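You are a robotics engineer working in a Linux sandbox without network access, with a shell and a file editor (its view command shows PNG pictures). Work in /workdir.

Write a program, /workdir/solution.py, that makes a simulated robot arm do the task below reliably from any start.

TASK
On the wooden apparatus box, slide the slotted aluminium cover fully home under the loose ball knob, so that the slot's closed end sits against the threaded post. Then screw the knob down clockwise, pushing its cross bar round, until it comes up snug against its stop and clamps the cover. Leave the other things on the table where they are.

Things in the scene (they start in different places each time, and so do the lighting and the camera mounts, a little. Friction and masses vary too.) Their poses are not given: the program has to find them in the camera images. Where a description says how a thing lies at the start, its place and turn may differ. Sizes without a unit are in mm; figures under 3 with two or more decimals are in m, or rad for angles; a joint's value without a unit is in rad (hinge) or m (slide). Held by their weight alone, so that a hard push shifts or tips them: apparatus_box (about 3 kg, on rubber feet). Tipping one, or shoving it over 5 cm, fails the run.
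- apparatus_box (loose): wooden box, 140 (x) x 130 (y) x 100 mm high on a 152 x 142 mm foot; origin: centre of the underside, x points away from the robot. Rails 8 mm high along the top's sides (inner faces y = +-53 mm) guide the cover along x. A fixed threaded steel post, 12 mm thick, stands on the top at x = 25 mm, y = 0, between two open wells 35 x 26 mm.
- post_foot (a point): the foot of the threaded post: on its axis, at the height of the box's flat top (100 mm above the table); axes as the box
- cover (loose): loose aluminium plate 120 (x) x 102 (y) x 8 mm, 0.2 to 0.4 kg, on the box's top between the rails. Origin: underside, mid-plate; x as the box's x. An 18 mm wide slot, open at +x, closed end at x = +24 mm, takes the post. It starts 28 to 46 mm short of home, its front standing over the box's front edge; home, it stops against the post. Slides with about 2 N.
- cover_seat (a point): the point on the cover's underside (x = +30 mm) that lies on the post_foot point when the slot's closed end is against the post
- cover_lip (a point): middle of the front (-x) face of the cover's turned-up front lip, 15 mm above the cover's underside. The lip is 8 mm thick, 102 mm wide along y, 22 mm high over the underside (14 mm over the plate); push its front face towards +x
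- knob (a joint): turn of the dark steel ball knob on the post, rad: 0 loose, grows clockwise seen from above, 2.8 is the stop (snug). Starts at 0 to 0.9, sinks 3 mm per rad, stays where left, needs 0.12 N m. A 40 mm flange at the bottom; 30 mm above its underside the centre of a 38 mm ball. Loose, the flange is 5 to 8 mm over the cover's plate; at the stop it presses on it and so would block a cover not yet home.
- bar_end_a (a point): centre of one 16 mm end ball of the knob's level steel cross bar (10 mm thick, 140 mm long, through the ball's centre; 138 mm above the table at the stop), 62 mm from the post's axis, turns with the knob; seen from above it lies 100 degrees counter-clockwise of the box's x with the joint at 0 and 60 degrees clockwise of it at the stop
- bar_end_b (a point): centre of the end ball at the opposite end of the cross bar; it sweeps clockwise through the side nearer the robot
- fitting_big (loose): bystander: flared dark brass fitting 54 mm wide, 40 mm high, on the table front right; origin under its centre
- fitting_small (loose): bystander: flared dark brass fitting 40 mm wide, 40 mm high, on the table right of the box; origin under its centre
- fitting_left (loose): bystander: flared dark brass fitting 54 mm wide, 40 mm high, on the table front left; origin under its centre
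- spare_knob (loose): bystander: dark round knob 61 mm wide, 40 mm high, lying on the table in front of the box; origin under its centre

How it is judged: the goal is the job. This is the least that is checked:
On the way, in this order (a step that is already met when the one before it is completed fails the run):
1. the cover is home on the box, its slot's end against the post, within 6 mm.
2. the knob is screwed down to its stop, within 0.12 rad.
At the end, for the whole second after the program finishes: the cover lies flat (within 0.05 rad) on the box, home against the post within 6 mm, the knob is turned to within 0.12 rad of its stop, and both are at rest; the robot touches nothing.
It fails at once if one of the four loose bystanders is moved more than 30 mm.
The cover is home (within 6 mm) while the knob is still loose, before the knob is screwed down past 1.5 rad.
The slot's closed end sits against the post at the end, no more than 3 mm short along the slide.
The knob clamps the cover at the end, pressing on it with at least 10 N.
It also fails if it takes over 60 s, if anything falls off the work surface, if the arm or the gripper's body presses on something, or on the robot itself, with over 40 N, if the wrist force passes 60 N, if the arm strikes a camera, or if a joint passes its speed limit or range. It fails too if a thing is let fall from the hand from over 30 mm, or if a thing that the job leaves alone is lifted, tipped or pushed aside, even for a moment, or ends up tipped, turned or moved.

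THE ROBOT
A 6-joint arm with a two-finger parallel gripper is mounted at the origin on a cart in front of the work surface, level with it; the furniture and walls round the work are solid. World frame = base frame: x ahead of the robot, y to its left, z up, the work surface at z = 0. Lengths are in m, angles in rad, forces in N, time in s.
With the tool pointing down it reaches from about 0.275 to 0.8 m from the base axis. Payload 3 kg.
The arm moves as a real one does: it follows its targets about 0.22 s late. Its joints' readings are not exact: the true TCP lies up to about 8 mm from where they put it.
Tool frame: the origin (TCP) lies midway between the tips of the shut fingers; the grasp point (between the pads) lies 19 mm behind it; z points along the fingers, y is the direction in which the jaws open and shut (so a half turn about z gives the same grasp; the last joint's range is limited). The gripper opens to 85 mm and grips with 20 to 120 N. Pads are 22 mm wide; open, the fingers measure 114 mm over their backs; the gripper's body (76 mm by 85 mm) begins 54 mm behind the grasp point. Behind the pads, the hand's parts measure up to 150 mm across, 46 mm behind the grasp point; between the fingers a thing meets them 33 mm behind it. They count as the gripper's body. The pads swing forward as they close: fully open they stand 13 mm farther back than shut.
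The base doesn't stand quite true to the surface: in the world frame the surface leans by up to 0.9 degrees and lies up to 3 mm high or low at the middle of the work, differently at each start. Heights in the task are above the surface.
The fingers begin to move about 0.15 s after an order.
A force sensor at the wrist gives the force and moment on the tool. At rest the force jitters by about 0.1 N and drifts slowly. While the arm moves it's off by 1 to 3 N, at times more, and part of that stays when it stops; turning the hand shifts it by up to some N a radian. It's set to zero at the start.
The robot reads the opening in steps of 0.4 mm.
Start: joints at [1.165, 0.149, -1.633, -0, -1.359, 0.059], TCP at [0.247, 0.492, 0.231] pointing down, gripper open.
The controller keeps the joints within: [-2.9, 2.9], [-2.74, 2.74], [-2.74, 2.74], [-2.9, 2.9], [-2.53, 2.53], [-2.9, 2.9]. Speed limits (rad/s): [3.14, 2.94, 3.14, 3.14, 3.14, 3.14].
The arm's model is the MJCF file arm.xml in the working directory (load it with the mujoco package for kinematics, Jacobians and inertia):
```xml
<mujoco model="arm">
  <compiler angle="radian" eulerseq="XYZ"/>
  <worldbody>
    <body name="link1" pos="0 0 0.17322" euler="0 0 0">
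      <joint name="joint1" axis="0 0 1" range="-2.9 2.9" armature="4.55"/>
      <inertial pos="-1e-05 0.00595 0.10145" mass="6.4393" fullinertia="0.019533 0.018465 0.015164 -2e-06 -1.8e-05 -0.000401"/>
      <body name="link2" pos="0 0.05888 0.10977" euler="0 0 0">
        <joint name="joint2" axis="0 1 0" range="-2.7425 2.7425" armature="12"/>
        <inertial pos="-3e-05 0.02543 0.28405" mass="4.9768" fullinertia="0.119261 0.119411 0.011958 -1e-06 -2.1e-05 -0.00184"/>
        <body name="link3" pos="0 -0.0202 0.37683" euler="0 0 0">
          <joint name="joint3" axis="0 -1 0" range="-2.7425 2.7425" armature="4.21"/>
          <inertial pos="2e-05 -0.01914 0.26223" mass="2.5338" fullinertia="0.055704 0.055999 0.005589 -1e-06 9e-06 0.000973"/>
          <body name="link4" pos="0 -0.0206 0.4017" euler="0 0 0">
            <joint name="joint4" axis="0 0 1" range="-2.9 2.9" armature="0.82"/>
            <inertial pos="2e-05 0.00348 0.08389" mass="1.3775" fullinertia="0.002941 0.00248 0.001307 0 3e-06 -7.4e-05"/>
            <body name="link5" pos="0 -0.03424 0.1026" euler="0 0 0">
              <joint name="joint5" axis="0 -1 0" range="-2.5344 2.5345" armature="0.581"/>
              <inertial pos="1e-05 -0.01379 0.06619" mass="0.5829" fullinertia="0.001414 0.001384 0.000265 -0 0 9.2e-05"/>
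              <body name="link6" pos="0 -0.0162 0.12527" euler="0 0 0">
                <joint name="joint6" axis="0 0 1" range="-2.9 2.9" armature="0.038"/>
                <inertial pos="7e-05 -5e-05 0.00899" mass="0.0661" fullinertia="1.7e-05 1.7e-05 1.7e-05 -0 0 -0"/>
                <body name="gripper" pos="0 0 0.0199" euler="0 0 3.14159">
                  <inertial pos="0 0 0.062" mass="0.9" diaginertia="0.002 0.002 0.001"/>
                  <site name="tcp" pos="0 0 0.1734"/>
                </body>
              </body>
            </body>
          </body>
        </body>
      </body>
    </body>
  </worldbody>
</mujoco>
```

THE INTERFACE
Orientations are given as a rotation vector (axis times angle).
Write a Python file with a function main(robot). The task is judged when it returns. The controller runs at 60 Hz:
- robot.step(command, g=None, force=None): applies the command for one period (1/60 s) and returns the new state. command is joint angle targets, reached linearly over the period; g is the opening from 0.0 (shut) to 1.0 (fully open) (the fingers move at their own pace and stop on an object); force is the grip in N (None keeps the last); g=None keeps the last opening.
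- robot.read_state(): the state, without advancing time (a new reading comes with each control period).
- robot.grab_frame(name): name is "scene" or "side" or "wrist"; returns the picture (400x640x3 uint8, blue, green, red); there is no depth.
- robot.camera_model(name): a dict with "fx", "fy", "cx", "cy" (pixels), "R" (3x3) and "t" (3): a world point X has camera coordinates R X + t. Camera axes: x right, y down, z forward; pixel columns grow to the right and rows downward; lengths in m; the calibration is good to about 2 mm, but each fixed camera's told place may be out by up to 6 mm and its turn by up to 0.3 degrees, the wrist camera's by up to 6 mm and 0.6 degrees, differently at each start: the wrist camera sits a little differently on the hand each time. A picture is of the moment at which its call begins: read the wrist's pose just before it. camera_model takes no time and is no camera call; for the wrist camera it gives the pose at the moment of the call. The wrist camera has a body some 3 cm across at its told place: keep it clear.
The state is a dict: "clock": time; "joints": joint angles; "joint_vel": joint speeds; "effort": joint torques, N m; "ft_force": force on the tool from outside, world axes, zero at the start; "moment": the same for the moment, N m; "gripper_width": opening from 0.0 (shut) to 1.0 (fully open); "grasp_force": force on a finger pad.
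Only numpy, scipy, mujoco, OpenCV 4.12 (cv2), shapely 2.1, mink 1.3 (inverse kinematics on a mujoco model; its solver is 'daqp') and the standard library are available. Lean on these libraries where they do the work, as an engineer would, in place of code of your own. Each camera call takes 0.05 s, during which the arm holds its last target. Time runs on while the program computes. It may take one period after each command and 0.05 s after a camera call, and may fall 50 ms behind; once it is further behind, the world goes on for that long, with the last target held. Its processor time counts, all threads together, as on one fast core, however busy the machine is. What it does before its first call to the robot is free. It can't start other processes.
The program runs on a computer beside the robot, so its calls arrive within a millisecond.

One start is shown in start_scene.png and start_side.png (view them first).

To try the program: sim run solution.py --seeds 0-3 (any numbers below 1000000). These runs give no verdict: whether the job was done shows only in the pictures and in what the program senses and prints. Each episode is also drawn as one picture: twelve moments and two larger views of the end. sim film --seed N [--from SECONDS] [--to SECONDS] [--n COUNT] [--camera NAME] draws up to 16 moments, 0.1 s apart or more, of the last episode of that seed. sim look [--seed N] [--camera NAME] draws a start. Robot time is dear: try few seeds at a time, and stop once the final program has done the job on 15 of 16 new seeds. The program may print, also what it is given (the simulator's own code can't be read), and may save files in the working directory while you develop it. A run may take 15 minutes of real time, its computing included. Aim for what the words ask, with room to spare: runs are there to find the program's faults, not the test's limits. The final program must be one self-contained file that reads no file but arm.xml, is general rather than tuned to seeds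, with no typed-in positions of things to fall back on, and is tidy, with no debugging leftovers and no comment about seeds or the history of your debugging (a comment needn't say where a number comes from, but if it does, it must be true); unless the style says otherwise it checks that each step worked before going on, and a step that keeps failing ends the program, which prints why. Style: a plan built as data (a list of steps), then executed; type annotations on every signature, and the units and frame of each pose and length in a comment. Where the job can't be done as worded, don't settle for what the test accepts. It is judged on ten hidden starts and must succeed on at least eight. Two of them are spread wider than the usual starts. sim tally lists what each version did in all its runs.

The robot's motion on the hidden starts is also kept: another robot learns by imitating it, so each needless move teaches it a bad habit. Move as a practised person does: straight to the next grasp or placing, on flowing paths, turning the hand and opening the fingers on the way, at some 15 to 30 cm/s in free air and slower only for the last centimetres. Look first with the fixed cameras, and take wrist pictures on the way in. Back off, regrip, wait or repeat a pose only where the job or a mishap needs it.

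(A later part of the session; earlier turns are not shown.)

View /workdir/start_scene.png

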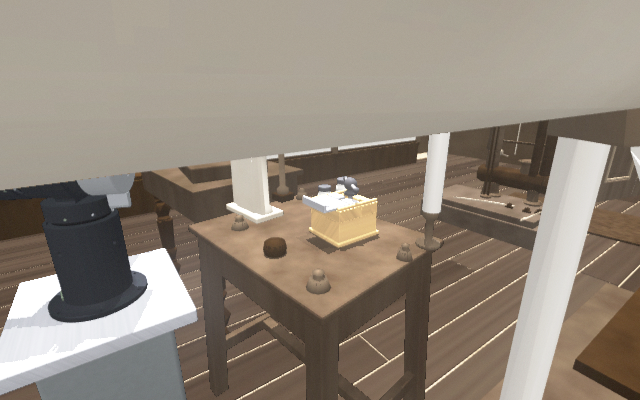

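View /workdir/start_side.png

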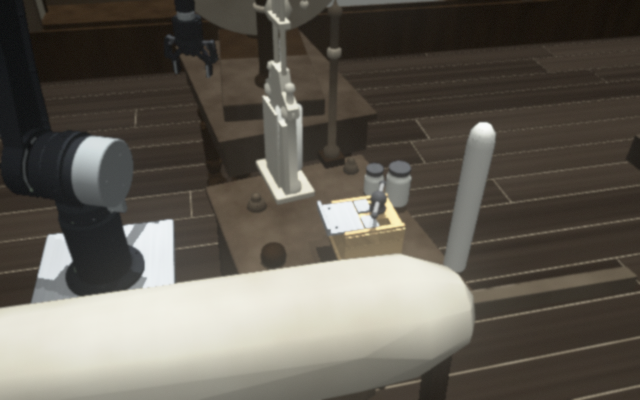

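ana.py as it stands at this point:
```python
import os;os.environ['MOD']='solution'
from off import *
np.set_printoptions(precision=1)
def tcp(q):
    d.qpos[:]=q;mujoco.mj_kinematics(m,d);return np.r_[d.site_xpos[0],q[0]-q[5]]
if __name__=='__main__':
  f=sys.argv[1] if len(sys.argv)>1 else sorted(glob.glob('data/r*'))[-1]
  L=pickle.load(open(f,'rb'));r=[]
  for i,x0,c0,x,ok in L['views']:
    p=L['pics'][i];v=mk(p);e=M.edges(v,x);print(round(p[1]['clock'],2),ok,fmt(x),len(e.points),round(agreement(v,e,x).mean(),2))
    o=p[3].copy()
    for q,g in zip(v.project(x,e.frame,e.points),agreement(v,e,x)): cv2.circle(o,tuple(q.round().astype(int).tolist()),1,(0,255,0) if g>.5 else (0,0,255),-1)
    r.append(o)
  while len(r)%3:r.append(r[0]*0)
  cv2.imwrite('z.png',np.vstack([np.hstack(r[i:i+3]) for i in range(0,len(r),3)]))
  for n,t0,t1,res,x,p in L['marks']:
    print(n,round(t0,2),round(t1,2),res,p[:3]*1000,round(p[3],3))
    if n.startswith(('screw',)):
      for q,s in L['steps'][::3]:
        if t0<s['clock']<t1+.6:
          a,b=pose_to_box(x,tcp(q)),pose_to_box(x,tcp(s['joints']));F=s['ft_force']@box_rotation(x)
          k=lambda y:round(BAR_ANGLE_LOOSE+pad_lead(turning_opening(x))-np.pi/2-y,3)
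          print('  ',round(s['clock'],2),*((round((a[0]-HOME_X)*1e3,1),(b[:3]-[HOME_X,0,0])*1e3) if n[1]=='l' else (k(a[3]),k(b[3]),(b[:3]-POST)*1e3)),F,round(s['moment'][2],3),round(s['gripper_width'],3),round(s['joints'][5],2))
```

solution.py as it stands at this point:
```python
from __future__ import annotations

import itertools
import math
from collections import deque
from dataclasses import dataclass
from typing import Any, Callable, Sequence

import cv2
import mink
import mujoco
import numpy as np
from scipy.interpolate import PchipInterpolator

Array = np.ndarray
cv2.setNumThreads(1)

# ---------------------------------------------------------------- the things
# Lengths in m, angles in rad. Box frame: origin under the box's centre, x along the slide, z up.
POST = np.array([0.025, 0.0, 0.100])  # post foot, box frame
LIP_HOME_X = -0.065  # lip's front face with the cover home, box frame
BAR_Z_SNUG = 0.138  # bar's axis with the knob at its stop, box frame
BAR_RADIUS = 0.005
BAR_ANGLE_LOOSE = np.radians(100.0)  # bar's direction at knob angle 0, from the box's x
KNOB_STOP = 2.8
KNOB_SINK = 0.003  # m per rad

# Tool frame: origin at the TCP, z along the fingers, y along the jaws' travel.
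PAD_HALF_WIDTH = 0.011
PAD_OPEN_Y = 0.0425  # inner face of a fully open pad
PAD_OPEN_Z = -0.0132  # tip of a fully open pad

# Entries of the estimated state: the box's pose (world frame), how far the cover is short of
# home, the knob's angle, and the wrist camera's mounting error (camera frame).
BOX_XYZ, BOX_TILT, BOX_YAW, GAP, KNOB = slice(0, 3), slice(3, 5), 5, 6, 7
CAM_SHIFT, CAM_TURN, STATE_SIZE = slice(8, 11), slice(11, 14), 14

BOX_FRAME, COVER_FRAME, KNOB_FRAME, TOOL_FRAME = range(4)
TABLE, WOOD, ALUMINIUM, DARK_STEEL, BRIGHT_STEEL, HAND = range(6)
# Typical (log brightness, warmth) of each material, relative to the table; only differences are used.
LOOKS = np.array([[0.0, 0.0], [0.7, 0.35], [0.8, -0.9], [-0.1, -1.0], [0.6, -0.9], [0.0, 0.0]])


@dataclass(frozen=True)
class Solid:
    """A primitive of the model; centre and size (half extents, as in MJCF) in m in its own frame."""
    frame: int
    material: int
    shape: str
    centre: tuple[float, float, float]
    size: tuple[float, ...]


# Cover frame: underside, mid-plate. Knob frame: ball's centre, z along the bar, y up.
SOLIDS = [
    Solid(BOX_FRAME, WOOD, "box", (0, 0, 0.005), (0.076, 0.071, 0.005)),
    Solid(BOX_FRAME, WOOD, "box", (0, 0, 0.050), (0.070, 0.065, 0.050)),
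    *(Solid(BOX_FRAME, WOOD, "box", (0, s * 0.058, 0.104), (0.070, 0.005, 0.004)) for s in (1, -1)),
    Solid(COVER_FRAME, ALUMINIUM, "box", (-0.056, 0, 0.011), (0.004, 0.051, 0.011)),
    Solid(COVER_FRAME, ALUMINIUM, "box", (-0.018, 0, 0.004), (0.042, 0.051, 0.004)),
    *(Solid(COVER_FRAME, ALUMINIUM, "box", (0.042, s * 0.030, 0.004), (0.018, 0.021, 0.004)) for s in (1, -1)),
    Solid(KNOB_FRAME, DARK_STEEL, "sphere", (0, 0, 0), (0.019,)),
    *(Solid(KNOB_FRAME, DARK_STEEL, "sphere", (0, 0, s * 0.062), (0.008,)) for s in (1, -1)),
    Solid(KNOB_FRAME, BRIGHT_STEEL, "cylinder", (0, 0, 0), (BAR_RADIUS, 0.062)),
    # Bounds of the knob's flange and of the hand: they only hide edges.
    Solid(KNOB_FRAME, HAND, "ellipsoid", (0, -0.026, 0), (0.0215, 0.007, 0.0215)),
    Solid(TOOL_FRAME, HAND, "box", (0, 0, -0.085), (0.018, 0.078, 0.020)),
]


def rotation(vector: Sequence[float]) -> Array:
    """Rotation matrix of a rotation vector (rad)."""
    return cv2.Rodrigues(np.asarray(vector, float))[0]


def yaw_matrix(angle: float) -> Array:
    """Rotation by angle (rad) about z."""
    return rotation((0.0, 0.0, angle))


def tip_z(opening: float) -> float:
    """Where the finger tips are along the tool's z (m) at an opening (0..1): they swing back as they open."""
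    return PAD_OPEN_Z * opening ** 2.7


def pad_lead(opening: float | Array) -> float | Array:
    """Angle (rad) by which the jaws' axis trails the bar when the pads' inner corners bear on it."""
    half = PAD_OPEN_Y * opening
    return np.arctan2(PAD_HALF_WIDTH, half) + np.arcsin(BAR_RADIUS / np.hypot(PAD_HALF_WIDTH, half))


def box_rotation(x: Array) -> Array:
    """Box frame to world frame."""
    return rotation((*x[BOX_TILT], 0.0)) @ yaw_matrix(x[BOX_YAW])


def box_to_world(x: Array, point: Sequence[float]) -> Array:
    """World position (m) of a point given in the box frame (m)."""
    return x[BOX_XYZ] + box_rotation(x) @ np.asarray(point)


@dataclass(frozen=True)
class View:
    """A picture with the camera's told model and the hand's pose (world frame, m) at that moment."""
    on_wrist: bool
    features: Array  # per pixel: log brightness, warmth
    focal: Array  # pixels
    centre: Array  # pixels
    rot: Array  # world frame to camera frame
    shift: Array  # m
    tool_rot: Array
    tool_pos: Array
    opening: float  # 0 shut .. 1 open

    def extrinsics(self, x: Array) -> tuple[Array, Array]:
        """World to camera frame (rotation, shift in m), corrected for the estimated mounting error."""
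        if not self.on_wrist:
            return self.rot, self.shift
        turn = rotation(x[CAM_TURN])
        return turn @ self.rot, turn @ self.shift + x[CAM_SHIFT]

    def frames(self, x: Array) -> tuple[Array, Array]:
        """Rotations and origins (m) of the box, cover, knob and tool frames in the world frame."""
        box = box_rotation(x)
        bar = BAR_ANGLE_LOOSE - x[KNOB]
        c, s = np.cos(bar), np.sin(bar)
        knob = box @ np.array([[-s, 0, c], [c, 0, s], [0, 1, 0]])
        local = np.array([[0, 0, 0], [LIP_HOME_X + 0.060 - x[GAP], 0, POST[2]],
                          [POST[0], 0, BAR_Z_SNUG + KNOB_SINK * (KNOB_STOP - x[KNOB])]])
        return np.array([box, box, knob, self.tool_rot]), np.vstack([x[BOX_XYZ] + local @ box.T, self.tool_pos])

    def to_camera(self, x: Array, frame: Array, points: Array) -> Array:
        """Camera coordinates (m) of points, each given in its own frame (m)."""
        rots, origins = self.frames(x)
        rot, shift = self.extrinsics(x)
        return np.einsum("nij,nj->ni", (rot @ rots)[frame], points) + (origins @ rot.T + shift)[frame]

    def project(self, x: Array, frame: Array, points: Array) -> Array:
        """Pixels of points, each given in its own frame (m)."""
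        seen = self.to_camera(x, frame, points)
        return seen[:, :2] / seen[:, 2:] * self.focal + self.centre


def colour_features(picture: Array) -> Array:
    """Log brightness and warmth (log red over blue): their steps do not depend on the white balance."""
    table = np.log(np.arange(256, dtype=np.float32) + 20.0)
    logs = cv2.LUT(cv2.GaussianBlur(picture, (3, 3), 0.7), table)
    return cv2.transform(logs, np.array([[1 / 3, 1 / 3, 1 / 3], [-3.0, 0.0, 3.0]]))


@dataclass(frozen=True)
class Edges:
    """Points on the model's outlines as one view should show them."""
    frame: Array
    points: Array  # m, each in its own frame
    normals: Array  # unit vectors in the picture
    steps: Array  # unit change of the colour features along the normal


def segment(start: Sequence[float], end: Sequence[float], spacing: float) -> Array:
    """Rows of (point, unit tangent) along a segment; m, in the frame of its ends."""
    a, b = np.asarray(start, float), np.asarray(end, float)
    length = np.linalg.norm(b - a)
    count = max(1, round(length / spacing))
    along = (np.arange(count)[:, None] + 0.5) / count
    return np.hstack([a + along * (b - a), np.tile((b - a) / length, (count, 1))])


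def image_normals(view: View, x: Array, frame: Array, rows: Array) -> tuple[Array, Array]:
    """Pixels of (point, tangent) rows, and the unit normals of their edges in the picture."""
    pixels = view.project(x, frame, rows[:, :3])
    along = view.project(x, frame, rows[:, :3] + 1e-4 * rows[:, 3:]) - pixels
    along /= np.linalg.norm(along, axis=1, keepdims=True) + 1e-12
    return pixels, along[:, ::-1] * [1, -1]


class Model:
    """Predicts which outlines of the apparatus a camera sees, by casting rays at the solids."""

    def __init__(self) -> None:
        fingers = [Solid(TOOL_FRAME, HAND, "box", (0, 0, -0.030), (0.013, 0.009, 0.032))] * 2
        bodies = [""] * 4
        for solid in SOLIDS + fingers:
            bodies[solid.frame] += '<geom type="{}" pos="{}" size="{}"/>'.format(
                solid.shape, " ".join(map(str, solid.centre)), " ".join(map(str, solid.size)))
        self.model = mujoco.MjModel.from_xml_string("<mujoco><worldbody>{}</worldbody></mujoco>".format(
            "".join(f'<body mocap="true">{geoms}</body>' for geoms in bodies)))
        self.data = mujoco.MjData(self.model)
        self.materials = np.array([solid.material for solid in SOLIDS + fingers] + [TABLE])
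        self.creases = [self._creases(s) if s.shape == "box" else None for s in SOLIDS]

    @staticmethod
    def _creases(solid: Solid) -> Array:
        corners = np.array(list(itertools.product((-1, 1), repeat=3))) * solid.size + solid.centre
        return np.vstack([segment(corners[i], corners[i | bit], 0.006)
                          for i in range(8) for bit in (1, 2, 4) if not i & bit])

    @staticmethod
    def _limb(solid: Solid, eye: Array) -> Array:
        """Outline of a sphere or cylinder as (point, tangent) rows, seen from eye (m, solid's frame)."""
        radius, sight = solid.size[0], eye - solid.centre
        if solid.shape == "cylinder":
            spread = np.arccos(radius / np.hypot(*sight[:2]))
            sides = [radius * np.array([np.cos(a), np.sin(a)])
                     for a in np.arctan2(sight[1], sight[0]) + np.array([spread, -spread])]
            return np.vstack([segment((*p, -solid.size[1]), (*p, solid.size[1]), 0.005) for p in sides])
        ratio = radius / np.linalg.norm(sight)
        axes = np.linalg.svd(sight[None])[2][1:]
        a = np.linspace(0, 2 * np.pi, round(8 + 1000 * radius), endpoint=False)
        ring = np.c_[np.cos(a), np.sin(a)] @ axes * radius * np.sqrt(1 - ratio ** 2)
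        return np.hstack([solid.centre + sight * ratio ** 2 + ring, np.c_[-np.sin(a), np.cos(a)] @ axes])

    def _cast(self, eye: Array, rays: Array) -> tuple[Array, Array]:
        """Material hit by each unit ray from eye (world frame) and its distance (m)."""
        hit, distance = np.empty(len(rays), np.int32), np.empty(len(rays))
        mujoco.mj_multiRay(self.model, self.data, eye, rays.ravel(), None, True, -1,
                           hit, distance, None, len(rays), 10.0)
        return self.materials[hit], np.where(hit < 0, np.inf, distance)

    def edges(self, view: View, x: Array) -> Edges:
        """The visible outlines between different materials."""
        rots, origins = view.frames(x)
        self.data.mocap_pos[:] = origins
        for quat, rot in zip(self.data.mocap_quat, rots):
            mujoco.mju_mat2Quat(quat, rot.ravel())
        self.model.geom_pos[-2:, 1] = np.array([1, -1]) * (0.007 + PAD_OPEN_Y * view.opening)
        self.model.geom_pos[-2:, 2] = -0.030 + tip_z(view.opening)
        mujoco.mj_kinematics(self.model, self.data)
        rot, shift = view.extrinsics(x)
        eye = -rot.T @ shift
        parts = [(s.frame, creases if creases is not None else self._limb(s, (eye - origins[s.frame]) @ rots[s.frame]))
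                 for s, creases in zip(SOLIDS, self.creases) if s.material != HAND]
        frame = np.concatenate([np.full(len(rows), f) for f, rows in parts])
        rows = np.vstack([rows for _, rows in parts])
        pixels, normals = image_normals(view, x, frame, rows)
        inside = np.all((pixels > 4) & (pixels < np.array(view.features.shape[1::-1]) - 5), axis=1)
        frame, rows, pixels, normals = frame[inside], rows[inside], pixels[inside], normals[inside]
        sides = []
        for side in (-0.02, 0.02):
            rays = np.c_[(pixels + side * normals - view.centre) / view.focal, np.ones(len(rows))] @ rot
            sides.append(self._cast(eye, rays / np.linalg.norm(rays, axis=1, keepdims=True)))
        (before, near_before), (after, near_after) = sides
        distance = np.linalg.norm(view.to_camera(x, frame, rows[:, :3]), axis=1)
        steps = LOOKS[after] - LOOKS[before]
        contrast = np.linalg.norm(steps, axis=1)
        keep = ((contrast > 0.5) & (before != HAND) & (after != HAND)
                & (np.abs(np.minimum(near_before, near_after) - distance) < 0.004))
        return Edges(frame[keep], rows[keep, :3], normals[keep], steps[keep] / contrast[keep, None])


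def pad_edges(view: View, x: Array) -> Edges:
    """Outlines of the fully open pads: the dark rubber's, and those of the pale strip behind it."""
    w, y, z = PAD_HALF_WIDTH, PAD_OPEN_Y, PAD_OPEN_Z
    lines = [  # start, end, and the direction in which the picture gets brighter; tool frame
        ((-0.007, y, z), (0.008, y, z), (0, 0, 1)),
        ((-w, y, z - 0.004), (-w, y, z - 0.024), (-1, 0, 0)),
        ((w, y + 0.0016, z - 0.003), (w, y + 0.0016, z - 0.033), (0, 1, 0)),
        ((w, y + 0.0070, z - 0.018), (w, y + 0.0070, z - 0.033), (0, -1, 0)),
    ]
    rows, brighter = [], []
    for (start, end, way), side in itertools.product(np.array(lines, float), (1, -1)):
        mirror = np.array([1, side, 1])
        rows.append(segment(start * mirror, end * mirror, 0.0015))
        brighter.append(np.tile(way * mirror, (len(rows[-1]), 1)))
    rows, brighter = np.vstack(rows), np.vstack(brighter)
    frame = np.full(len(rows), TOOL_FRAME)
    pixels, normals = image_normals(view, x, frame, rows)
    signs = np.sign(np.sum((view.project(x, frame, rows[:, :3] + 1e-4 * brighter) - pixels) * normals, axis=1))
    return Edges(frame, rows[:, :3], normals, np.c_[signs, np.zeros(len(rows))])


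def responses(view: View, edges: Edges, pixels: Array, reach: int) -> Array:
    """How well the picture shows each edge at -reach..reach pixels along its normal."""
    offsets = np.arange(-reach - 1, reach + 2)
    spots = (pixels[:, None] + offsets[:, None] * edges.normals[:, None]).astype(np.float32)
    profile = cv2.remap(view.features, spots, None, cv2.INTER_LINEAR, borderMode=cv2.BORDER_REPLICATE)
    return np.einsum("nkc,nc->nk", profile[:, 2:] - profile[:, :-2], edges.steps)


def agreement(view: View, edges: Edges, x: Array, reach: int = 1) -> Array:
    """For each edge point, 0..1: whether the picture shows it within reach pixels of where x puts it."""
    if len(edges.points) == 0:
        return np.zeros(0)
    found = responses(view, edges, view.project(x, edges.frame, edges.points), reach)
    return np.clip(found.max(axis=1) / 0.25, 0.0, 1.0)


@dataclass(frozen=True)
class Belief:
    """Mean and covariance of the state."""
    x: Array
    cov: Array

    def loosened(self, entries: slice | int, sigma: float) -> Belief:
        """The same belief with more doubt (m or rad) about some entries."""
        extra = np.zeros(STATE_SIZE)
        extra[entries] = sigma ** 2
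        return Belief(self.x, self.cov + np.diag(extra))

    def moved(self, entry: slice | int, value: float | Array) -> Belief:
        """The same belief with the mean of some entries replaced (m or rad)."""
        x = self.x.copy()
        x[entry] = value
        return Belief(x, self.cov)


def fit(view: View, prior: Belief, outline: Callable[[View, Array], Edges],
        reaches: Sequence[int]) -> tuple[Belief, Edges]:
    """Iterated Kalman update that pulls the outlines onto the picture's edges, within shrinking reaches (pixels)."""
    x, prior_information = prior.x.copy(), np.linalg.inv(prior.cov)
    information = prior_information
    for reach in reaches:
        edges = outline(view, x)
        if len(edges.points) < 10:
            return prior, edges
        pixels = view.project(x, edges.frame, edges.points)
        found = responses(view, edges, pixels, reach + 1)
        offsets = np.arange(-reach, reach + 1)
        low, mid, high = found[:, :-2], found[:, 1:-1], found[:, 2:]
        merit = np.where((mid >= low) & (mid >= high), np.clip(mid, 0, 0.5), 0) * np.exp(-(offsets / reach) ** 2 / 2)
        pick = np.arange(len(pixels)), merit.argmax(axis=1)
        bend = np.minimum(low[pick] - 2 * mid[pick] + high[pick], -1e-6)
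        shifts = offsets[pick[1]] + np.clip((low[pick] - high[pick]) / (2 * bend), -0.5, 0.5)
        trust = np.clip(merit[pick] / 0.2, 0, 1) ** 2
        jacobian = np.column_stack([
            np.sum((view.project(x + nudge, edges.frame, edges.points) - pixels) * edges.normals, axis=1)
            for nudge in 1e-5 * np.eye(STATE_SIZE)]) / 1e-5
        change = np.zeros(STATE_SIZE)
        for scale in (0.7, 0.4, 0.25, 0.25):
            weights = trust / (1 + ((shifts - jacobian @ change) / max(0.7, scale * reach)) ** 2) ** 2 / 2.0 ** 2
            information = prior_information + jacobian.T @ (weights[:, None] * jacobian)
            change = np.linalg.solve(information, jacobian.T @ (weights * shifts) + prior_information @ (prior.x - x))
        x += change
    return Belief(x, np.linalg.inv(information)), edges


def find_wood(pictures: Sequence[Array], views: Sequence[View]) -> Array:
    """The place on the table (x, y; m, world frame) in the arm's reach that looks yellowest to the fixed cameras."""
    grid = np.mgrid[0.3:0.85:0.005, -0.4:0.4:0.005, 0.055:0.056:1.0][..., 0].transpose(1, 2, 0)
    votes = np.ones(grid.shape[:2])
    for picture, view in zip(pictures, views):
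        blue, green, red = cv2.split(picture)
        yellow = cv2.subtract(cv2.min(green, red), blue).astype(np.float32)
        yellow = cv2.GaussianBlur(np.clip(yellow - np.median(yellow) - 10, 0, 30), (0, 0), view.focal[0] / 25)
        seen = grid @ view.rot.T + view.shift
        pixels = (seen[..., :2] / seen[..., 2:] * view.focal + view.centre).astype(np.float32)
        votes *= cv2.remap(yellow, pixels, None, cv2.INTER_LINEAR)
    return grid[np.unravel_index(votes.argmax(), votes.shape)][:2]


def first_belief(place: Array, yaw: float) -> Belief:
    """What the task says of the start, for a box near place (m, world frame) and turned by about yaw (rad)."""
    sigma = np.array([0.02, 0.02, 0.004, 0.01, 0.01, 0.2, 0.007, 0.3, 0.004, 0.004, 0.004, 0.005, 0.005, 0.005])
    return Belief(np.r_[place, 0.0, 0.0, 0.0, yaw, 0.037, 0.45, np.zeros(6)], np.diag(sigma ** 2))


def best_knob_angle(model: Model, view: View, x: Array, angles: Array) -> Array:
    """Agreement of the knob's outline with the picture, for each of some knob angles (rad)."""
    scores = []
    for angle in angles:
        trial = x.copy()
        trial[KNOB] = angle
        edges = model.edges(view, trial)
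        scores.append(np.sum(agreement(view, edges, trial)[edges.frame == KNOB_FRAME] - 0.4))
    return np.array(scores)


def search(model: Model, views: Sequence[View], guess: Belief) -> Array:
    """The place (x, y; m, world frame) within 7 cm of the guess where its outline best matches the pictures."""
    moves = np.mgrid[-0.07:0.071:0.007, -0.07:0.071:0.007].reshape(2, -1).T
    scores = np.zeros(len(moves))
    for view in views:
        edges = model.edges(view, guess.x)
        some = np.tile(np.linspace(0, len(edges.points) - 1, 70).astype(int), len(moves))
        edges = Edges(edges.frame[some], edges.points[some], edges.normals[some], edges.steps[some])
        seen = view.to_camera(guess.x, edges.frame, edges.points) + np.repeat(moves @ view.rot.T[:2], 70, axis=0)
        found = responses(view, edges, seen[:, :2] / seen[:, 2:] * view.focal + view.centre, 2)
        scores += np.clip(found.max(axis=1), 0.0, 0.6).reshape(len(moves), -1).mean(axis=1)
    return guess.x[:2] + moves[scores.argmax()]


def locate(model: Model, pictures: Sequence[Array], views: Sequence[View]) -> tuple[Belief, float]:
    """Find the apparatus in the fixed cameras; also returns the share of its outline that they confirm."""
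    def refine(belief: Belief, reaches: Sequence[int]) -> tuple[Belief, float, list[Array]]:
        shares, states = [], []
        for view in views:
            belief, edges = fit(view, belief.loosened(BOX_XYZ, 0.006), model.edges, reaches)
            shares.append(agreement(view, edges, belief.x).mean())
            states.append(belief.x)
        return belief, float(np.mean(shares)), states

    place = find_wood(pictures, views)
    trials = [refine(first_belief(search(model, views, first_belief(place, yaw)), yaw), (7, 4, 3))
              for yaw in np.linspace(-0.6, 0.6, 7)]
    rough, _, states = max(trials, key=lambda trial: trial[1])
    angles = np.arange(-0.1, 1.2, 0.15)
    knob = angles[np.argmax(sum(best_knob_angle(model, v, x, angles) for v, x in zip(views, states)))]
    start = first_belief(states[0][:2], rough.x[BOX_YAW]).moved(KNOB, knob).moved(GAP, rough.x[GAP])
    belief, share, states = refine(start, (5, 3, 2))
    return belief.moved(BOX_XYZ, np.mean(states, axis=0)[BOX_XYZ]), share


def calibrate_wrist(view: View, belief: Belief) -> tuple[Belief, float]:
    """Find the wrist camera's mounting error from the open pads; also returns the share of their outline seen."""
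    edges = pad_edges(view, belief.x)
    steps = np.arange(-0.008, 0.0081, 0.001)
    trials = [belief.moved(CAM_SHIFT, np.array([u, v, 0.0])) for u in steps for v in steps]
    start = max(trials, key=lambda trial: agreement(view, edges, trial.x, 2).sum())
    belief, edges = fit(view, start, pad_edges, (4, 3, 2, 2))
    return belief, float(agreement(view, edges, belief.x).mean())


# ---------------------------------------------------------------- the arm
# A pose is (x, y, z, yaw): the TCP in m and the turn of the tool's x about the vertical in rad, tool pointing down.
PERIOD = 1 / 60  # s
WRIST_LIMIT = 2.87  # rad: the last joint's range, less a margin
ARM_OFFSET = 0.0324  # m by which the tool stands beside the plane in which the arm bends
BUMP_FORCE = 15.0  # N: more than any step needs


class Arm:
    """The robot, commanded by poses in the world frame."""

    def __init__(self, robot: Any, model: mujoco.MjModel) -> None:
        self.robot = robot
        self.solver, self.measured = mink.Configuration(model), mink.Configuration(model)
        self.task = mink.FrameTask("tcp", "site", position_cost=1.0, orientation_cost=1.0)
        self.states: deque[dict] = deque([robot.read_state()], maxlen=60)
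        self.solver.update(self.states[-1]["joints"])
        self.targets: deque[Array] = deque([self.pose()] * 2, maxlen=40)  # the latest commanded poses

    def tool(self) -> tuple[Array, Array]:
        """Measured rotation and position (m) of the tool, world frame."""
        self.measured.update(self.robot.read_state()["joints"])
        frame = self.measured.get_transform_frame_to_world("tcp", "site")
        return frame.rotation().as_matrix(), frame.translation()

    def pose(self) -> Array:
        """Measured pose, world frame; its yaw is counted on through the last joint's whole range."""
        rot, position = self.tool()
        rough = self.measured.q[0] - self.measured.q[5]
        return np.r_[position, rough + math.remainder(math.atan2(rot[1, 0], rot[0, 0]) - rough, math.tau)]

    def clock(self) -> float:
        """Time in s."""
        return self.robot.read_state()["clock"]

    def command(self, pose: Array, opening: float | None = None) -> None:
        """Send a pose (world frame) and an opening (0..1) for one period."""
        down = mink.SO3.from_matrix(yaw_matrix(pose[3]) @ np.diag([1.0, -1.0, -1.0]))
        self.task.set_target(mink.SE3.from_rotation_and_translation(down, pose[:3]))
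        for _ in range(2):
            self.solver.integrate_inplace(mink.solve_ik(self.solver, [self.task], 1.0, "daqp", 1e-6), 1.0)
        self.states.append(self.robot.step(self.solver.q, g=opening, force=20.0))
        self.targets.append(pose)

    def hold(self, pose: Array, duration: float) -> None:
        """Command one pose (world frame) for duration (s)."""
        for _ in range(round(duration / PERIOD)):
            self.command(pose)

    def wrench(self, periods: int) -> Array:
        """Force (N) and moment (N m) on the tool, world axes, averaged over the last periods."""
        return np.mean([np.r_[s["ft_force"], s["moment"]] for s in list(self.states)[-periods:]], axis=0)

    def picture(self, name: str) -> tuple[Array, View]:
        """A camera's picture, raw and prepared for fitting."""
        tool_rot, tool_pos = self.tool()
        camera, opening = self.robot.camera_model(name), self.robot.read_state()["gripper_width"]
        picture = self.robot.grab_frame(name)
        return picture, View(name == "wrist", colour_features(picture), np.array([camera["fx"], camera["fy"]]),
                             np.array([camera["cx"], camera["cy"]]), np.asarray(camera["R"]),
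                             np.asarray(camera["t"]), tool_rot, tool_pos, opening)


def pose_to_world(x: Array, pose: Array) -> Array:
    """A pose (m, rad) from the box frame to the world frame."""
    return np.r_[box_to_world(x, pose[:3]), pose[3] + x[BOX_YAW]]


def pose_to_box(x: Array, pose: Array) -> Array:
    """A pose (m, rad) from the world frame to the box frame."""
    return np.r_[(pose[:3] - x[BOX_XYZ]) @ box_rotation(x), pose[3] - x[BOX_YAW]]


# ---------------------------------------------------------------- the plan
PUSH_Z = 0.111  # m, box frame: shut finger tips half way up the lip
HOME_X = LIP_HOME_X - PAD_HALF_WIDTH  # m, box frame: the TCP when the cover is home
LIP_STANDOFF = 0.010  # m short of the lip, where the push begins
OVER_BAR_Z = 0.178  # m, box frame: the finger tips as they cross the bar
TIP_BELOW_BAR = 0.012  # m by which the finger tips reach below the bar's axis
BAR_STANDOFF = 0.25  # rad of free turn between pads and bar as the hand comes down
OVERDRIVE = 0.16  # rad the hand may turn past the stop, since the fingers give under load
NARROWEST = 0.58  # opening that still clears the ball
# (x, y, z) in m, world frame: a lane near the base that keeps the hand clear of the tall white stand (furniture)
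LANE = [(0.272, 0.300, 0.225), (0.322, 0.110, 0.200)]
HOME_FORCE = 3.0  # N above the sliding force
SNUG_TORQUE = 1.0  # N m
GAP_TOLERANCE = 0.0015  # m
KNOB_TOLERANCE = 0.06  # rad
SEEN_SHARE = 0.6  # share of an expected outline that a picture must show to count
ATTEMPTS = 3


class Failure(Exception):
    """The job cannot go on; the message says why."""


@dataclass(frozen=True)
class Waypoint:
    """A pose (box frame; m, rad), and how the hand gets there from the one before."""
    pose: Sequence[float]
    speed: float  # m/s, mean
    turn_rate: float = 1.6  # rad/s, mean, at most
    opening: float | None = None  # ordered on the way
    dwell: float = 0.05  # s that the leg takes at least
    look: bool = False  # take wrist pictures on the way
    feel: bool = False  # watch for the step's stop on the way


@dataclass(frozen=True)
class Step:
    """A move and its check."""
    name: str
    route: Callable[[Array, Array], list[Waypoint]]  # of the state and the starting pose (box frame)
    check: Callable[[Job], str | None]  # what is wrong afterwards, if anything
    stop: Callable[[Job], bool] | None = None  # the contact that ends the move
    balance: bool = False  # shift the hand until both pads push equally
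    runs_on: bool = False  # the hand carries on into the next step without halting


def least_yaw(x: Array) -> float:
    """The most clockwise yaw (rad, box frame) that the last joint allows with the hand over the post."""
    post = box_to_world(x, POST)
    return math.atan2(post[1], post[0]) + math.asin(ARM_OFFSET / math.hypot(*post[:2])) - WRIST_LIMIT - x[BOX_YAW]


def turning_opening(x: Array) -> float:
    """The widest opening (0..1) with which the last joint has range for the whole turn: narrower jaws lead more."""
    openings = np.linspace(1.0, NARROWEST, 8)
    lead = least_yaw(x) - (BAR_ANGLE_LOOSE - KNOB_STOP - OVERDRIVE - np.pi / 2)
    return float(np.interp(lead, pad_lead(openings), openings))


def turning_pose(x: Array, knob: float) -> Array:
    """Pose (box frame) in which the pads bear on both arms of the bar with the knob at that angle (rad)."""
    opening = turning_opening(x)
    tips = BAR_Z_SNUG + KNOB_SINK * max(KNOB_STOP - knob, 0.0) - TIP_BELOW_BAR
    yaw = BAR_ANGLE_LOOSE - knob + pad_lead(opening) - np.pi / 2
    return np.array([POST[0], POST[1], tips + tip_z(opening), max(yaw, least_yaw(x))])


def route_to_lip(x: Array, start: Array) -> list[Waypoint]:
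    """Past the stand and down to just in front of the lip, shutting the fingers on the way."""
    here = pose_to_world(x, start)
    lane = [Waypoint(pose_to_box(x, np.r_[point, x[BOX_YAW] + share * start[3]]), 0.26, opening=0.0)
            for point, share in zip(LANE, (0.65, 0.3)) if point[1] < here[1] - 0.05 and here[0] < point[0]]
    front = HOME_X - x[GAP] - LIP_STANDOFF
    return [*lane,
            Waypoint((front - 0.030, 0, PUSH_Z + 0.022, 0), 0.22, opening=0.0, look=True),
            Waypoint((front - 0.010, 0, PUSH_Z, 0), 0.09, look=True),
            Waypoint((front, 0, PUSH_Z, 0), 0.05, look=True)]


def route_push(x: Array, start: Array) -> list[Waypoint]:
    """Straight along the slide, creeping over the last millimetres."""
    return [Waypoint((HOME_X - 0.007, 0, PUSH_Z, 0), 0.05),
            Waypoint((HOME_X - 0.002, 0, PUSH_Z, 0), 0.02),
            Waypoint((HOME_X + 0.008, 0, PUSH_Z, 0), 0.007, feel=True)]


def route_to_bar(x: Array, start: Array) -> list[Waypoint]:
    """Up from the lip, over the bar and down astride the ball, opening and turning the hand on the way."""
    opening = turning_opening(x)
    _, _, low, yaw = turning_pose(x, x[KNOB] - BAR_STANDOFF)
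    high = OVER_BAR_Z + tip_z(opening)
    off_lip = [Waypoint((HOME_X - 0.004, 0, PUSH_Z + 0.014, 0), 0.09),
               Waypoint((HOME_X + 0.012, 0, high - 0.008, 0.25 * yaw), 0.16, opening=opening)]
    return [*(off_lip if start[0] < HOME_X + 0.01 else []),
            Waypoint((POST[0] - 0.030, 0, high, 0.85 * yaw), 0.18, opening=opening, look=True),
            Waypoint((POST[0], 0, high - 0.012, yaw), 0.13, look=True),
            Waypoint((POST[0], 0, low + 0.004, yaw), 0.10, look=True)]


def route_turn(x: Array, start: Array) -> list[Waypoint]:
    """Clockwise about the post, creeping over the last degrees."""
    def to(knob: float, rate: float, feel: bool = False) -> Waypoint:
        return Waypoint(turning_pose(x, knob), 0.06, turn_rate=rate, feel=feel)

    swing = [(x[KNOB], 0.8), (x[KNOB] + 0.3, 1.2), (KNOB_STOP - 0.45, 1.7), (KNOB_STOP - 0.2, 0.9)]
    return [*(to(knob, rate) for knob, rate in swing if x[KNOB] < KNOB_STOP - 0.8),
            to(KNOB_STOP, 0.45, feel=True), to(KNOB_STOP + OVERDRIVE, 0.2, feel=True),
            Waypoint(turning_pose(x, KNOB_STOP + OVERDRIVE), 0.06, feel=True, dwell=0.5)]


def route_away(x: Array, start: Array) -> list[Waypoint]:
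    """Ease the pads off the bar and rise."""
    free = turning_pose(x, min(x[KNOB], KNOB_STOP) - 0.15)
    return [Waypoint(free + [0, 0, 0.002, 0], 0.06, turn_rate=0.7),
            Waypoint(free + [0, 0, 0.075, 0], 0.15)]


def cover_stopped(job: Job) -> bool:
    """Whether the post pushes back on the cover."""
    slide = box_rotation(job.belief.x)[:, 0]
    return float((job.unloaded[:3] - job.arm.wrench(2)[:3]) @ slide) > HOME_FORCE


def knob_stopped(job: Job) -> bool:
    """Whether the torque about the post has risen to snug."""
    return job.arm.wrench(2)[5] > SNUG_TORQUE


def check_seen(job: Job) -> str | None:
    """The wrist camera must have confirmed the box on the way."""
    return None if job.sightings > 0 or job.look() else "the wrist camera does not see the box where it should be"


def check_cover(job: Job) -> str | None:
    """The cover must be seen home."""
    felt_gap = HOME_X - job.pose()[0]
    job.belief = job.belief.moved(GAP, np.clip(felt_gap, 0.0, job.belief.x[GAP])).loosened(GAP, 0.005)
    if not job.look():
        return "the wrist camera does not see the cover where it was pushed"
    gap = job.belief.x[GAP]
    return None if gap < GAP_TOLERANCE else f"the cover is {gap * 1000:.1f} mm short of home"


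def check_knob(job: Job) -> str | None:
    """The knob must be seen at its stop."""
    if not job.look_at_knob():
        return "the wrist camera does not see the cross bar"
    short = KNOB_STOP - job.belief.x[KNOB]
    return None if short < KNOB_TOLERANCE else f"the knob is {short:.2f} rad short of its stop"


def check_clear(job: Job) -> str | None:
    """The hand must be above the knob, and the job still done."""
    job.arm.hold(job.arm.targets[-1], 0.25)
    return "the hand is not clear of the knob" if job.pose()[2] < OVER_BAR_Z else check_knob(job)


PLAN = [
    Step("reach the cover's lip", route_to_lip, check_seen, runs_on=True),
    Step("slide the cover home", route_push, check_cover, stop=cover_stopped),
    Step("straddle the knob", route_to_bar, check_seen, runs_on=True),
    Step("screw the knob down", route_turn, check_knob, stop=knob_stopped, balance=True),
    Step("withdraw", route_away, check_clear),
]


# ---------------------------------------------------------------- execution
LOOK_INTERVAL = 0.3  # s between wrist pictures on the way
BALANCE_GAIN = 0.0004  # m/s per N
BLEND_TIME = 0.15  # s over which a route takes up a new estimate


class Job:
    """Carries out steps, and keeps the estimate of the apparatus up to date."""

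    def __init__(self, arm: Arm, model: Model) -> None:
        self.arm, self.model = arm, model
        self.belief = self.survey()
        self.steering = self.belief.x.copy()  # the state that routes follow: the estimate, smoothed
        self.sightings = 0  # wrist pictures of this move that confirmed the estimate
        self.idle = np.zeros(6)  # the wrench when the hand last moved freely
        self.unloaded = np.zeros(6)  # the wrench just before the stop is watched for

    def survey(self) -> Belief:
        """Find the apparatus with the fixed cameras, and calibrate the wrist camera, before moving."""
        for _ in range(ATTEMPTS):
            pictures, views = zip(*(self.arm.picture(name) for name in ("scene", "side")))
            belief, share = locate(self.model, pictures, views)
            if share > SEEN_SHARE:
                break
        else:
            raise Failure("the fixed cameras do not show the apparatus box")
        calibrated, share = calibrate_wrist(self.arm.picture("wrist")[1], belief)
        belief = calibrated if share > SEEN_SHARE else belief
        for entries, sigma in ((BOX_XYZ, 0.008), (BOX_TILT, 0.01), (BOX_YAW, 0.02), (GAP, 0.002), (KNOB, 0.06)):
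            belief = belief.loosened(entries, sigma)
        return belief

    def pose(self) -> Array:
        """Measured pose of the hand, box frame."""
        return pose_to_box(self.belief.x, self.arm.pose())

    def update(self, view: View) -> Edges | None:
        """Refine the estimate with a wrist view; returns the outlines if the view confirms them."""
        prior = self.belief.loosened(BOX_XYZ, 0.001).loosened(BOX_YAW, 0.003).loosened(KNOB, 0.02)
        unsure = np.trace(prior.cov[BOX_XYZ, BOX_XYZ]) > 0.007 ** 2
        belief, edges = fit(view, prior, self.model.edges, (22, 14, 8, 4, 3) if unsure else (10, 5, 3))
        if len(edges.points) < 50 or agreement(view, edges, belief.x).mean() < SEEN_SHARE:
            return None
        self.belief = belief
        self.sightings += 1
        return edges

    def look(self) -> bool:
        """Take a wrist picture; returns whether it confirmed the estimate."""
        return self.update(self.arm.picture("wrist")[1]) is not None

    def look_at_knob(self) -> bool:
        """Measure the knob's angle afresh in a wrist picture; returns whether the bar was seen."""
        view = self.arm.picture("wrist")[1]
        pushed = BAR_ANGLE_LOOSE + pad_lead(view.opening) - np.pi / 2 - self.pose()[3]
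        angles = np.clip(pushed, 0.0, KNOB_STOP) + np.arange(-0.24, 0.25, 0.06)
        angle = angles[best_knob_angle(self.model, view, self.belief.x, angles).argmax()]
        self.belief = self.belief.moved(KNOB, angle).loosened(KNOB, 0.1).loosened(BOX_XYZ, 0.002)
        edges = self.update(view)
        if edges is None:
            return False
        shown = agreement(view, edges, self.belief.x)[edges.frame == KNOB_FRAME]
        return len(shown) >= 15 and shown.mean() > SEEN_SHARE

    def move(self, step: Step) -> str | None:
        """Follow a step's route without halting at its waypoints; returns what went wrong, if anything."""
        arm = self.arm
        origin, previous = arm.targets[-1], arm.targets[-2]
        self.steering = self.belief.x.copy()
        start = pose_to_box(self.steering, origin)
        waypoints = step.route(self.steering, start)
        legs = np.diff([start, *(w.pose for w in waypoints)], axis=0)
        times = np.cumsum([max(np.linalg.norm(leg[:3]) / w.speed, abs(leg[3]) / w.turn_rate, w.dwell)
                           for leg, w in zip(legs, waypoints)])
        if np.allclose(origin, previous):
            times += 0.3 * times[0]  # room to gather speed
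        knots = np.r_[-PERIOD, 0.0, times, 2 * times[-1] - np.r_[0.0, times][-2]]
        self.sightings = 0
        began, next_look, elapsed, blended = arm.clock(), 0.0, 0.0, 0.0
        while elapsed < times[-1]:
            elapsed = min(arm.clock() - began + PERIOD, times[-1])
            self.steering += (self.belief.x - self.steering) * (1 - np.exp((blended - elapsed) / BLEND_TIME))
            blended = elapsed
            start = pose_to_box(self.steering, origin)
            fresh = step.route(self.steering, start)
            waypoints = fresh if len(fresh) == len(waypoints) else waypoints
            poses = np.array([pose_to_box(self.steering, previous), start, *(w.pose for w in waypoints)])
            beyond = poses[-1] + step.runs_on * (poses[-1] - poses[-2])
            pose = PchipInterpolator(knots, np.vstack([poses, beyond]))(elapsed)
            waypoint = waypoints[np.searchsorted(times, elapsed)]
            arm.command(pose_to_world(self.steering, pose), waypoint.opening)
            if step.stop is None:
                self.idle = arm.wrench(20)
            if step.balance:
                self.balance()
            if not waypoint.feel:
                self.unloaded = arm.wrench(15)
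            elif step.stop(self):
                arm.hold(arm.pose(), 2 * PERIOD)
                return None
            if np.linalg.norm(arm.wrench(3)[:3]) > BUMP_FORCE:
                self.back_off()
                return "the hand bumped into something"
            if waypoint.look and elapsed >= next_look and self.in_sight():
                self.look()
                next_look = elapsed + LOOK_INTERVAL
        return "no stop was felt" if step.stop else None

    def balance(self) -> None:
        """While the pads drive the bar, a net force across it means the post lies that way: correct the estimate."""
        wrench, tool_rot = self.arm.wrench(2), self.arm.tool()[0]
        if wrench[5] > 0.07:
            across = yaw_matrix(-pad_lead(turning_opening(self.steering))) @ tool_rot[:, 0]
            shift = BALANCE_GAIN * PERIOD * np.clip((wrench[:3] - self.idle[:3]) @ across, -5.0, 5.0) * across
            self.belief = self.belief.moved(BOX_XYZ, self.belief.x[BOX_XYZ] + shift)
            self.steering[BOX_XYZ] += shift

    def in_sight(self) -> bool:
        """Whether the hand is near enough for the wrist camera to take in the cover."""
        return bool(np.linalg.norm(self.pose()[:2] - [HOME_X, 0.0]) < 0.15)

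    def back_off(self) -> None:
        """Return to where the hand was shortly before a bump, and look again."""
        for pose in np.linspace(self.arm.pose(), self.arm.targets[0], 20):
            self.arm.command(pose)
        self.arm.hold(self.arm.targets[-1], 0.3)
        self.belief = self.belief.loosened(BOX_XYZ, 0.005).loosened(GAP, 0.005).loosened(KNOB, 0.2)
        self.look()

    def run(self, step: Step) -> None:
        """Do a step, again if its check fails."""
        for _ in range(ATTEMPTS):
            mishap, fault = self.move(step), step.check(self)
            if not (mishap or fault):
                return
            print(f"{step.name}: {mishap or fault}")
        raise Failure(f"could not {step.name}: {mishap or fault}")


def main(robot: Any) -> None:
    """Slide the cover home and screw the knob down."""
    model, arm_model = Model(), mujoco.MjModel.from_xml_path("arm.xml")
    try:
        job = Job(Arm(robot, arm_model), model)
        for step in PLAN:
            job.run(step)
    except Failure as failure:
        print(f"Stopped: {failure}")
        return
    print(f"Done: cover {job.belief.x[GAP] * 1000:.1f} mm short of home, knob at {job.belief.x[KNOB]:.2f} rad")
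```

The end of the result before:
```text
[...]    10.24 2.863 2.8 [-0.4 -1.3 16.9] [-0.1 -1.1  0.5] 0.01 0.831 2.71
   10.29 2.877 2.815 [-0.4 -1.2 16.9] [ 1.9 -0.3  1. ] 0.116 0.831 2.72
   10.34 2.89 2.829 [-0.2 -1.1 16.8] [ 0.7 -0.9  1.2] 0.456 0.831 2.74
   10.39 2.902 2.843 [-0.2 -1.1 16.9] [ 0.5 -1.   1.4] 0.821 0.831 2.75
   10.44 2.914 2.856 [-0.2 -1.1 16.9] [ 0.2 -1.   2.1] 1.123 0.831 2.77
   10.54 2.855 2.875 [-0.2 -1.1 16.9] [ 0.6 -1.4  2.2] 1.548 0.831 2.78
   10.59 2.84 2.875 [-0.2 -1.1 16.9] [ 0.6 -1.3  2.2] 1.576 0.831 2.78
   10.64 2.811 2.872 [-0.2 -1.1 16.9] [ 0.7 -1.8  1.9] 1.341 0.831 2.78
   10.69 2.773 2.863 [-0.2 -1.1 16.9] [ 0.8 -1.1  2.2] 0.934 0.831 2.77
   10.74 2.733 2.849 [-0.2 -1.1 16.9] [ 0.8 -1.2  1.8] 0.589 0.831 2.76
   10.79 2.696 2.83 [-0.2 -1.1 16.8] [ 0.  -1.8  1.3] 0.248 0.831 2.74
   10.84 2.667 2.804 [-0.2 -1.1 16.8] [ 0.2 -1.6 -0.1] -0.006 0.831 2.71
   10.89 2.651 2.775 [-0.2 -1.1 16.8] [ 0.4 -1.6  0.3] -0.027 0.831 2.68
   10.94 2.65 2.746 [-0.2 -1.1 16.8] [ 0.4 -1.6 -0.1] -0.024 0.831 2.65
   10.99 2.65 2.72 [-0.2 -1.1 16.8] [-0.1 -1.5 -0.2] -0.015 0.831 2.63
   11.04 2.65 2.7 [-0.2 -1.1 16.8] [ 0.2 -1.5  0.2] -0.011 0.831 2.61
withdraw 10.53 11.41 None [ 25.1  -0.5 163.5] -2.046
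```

```bash
cd /workdir; cat > ed.py <<'E'
s=open('solution.py').read()
def rep(a,b):
    global s
    assert s.count(a)==1,a
    s=s.replace(a,b)
def between(a,b,new):
    global s
    i=s.index(a);j=s.index(b,i);s=s[:i]+new+s[j:]
def save(): open('solution.py','w').write(s)
E
python - <<'E'
from ed import *
rep('SNUG_TORQUE = 1.0  # N m','SNUG_TORQUE = 0.8  # N m: more than clamping the cover takes, less than turns the box')
rep('BUMP_FORCE = 15.0  # N: more than any step needs','BUMP_FORCE = np.array([15.0, 15.0, 28.0])  # N along the world axes: more than any step needs')
rep('if np.linalg.norm(arm.wrench(3)[:3]) > BUMP_FORCE:','if np.linalg.norm(arm.wrench(3)[:3] / BUMP_FORCE) > 1.0:')
rep('to(KNOB_STOP, 0.45, feel=True), to(KNOB_STOP + OVERDRIVE, 0.2, feel=True)','to(KNOB_STOP - 0.02, 0.5, feel=True), to(KNOB_STOP + OVERDRIVE, 0.16, feel=True)')
rep('KNOB_SINK * max(KNOB_STOP - knob, 0.0)','KNOB_SINK * (KNOB_STOP - knob)')
rep('BALANCE_GAIN = 0.0004  # m/s per N','BALANCE_SPEED = 0.0035  # m/s at which the hand shifts while one pad does all the pushing\nDRIVING_TORQUE = 0.07  # N m above which the pads are driving the bar')
between('        if wrench[5] > 0.07','            self.belief = self.belief.moved(BOX_XYZ, self.belief.x','''        if wrench[5] > DRIVING_TORQUE:
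            opening = turning_opening(self.steering)
            across = yaw_matrix(-pad_lead(opening)) @ tool_rot[:, 0]
            imbalance = (wrench[:3] - self.idle[:3]) @ across * PAD_OPEN_Y * opening / wrench[5]
            shift = BALANCE_SPEED * PERIOD * np.clip(imbalance, -1.0, 1.0) * across
''')
rep('''Waypoint((HOME_X - 0.004, 0, PUSH_Z + 0.014, 0), 0.09),''','''Waypoint((HOME_X - 0.004, 0, PUSH_Z + 0.006, 0), 0.06),''')
rep('''    return [Waypoint(free + [0, 0, 0.002, 0], 0.06, turn_rate=0.7),
            Waypoint(free + [0, 0, 0.075, 0], 0.15)]''','''    ease = [Waypoint(free, 0.06, turn_rate=0.8)] if start[2] < BAR_Z_SNUG else []
    return [*ease, Waypoint(free + [0, 0, 0.080, 0], 0.16)]''')
rep('''    return "the hand is not clear of the knob" if job.pose()[2] < OVER_BAR_Z else check_knob(job)''','''    if job.pose()[2] < OVER_BAR_Z:
        return "the hand is not clear of the knob"
    return check_knob(job) or cover_fault(job)''')
rep('''    gap = job.belief.x[GAP]
    return None if gap < GAP_TOLERANCE else f"the cover is {gap * 1000:.1f} mm short of home"
''','''    return cover_fault(job)
''')
rep('''def check_cover(''','''def cover_fault(job: Job) -> str | None:
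    """What is wrong with the cover's place as last seen, if anything."""
    gap = job.belief.x[GAP]
    return None if gap < GAP_TOLERANCE else f"the cover is {gap * 1000:.1f} mm short of home"


def check_cover(''')
rep('GAP_TOLERANCE = 0.0015','GAP_TOLERANCE = 0.002')
rep('''        raise Failure(f"could not {step''','''        self.let_go()
        raise Failure(f"could not {step''')
rep('''    def run(self''','''    def let_go(self) -> None:
        """Ease off the lip or the bar, and rise."""
        here = self.pose()
        eased = here + ([-0.004, 0, 0, 0] if here[0] < HOME_X + 0.01 else [0, 0, 0, 0.12])
        self.move(Step("let go", lambda x, start: [Waypoint(eased, 0.03, turn_rate=0.5),
                                                   Waypoint(eased + [0, 0, 0.080, 0], 0.12)], check_clear))
        self.arm.hold(self.arm.targets[-1], 0.3)

    def run(self''')
save()
E
cat > summ.py <<'E'
from ana import *
from scipy.spatial import distance
for f in sys.argv[1:]:
    L=pickle.load(open(f,'rb'));V=L['views'];print(f[5:],'views',''.join('+' if v[4] else '-' for v in V),'T',round(L['steps'][-1][1]['clock'],1))
    print('  first',fmt(V[0][1]));print('  last ',fmt(V[-1][3]))
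    for n,t0,t1,res,x,p in L['marks']:
        S=[s for q,s in L['steps'] if t0<s['clock']<t1+(.2 if n[1] in 'lc' else 0)];F=np.array([s['ft_force'] for s in S]);Mz=np.array([s['moment'][2] for s in S])
        ex=''
        if n.startswith('straddle'):
            xs=x;S2=[s for q,s in L['steps'] if t0<s['clock']<t1+.35];best=1
            a=BAR_ANGLE_LOOSE-x[KNOB];u=np.array([np.cos(a),np.sin(a),0]);c=np.array([.025,0,BAR_Z_SNUG+.003*(2.8-x[KNOB])])
            C=np.array([c+u*k for k in np.linspace(-.062,.062,41)]);Rr=np.full(41,.005);Rr[[0,-1]]=.008;Rr[20]=.019
            for s in S2:
                pp=pose_to_box(x,tcp(s['joints']));o=min(1,s['gripper_width']);Lc=(C-pp[:3])@yaw_matrix(pp[3]);Lc[:,1]=abs(Lc[:,1])
                dd=np.maximum(abs(Lc-[0,o*.0425+.006,-tip_z(o)+.02])-[.011,.006,.02],0);best=min(best,(np.linalg.norm(dd,axis=1)-Rr).min())
            ex=f'clear {best*1000:.1f}mm open {o:.2f}'
        if n.startswith('screw'): ex=f"q6 {max(s['joints'][5] for s in S):.2f} handknob {BAR_ANGLE_LOOSE+pad_lead(turning_opening(x))-np.pi/2-p[3]:.3f} shift {(x-xs)[:2]*1000}"
        if n.startswith('slide'): ex=f'at {(p[0]-HOME_X)*1000:.1f}mm'
        print(f'  {n[:10]:10} {t1-t0:.1f}s {res} Fxy {np.linalg.norm(F[:,:2],axis=1).max():.1f} Fz {F[:,2].min():.1f}..{F[:,2].max():.1f} Mz {Mz.max():.2f}',ex)
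E
cat > dev.sh <<'E'
cat solution.py hook.py > dev.py; sim run dev.py --seeds $1 | tee out.txt | grep -v -e printed: -e data/r -e drawn; python summ.py $(grep -o 'data/r.*pkl' out.txt)
E
sh dev.sh 1-4
```

```text
seed 1: ran (12.26 s, 0.33 s of it while the program computed)
  peaks (forces smoothed over 0.04 s; joint_speed as a share of its limit): {'wrist_N': 13.99, 'joint_speed': 0.59}
    Done: cover 0.1 mm short of home, knob at 2.79 rad
seed 2: ran (11.9 s, 0.33 s of it while the program computed)
  peaks (forces smoothed over 0.04 s; joint_speed as a share of its limit): {'wrist_N': 12.47, 'joint_speed': 0.6}
    Done: cover 0.2 mm short of home, knob at 2.80 rad
seed 3: ran (11.94 s, 0.33 s of it while the program computed)
  peaks (forces smoothed over 0.04 s; joint_speed as a share of its limit): {'wrist_N': 15.16, 'joint_speed': 0.59}
    Done: cover -0.1 mm short of home, knob at 2.79 rad
seed 4: ran (11.71 s, 0.33 s of it while the program computed)
  peaks (forces smoothed over 0.04 s; joint_speed as a share of its limit): {'wrist_N': 13.12, 'joint_speed': 0.58}
    Done: cover 0.2 mm short of home, knob at 2.79 rad
4 run
r1799225621.10_449096.pkl views +++++++++ T 10.9
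  first xyz [671.3 -78.5  -4.2] tilt [0.1 0.4] yaw 20.1 gap 41.0 knob 0.504 cam [-3.  2. -1.] [ 0. -0. -0.]
  last  xyz [671.1 -79.4   1.6] tilt [-0.2  0.4] yaw 19.8 gap 0.1 knob 2.793 cam [-2.6  2.4 -1.3] [ 0.1 -0.3 -0.1]
  reach the  3.7s None Fxy 2.1 Fz -1.8..2.3 Mz 0.03 
  slide the  1.6s None Fxy 8.0 Fz -0.7..5.3 Mz 0.03 at 0.2mm
  straddle t 1.3s None Fxy 8.0 Fz -2.8..5.3 Mz 0.03 clear 6.6mm open 1.00
  screw the  2.6s None Fxy 2.9 Fz -1.0..13.9 Mz 1.28 q6 1.91 handknob 2.849 shift [-1.   0.8]
  withdraw   0.8s None Fxy 2.7 Fz -1.9..13.9 Mz 1.28 
r1799225623.56_440925.pkl views +++++++++ T 10.6
  first xyz [620.9 -74.    0.8] tilt [ 0.4 -0.2] yaw -19.9 gap 41.7 knob 0.042 cam [1.5 4.  0.7] [-0.  0.  0.]
  last  xyz [626.5 -77.8   2.2] tilt [ 0.5 -0.7] yaw -19.2 gap 0.2 knob 2.801 cam [1.2 4.2 0.8] [0.1 0.1 0. ]
  reach the  3.2s None Fxy 1.9 Fz -2.1..1.7 Mz 0.02 
  slide the  1.5s None Fxy 7.8 Fz -0.5..6.3 Mz 0.03 at -1.1mm
  straddle t 1.3s None Fxy 7.8 Fz -1.7..6.3 Mz 0.03 clear 6.0mm open 1.00
  screw the  2.9s None Fxy 5.0 Fz -2.4..11.9 Mz 1.31 q6 2.56 handknob 2.844 shift [-3.4  0.9]
  withdraw   0.8s None Fxy 5.0 Fz -2.0..11.9 Mz 1.31 
r1799225621.33_435254.pkl views +++++++++ T 10.6
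  first xyz [ 603.8 -127.8   -6.9] tilt [ 0.  -0.5] yaw -4.7 gap 46.6 knob 0.564 cam [ 1.2 -0.2 -2.9] [-0. -0. -0.]
  last  xyz [ 604.3 -134.3    2.1] tilt [ 0. -1.] yaw -5.1 gap -0.1 knob 2.787 cam [ 1.4  0.  -3.2] [ 0.  -0.2 -0.1]
  reach the  3.5s None Fxy 2.3 Fz -1.8..1.5 Mz 0.02 
  slide the  1.6s None Fxy 7.5 Fz -0.5..6.4 Mz 0.02 at -1.0mm
  straddle t 1.3s None Fxy 7.5 Fz -2.9..6.4 Mz 0.02 clear 6.2mm open 1.00
  screw the  2.6s None Fxy 6.5 Fz -1.9..14.1 Mz 1.30 q6 2.23 handknob 2.839 shift [-3.1 -2.5]
  withdraw   0.8s None Fxy 6.5 Fz -2.3..14.1 Mz 1.30 
r1799225622.84_445235.pkl views ++++++++++ T 10.4
  first xyz [568.  -87.1   0.3] tilt [0.1 0.2] yaw 18.9 gap 35.6 knob 0.822 cam [ 1.  -2.3  1. ] [0. 0. 0.]
  last  xyz [573.1 -94.9   3.8] tilt [-0.4  0.1] yaw 19.3 gap 0.2 knob 2.793 cam [ 0.9 -2.3  1.2] [-0.   0.  -0.1]
  reach the  3.5s None Fxy 2.5 Fz -2.2..1.8 Mz 0.02 
  slide the  1.5s None Fxy 7.5 Fz -1.0..5.8 Mz 0.02 at 0.1mm
  straddle t 1.3s None Fxy 7.5 Fz -1.5..5.9 Mz 0.02 clear 6.2mm open 1.00
  screw the  2.4s None Fxy 9.8 Fz -0.9..8.8 Mz 1.26 q6 1.89 handknob 2.845 shift [-1.6 -2.9]
  withdraw   0.8s None Fxy 9.8 Fz -1.2..8.8 Mz 1.26
```

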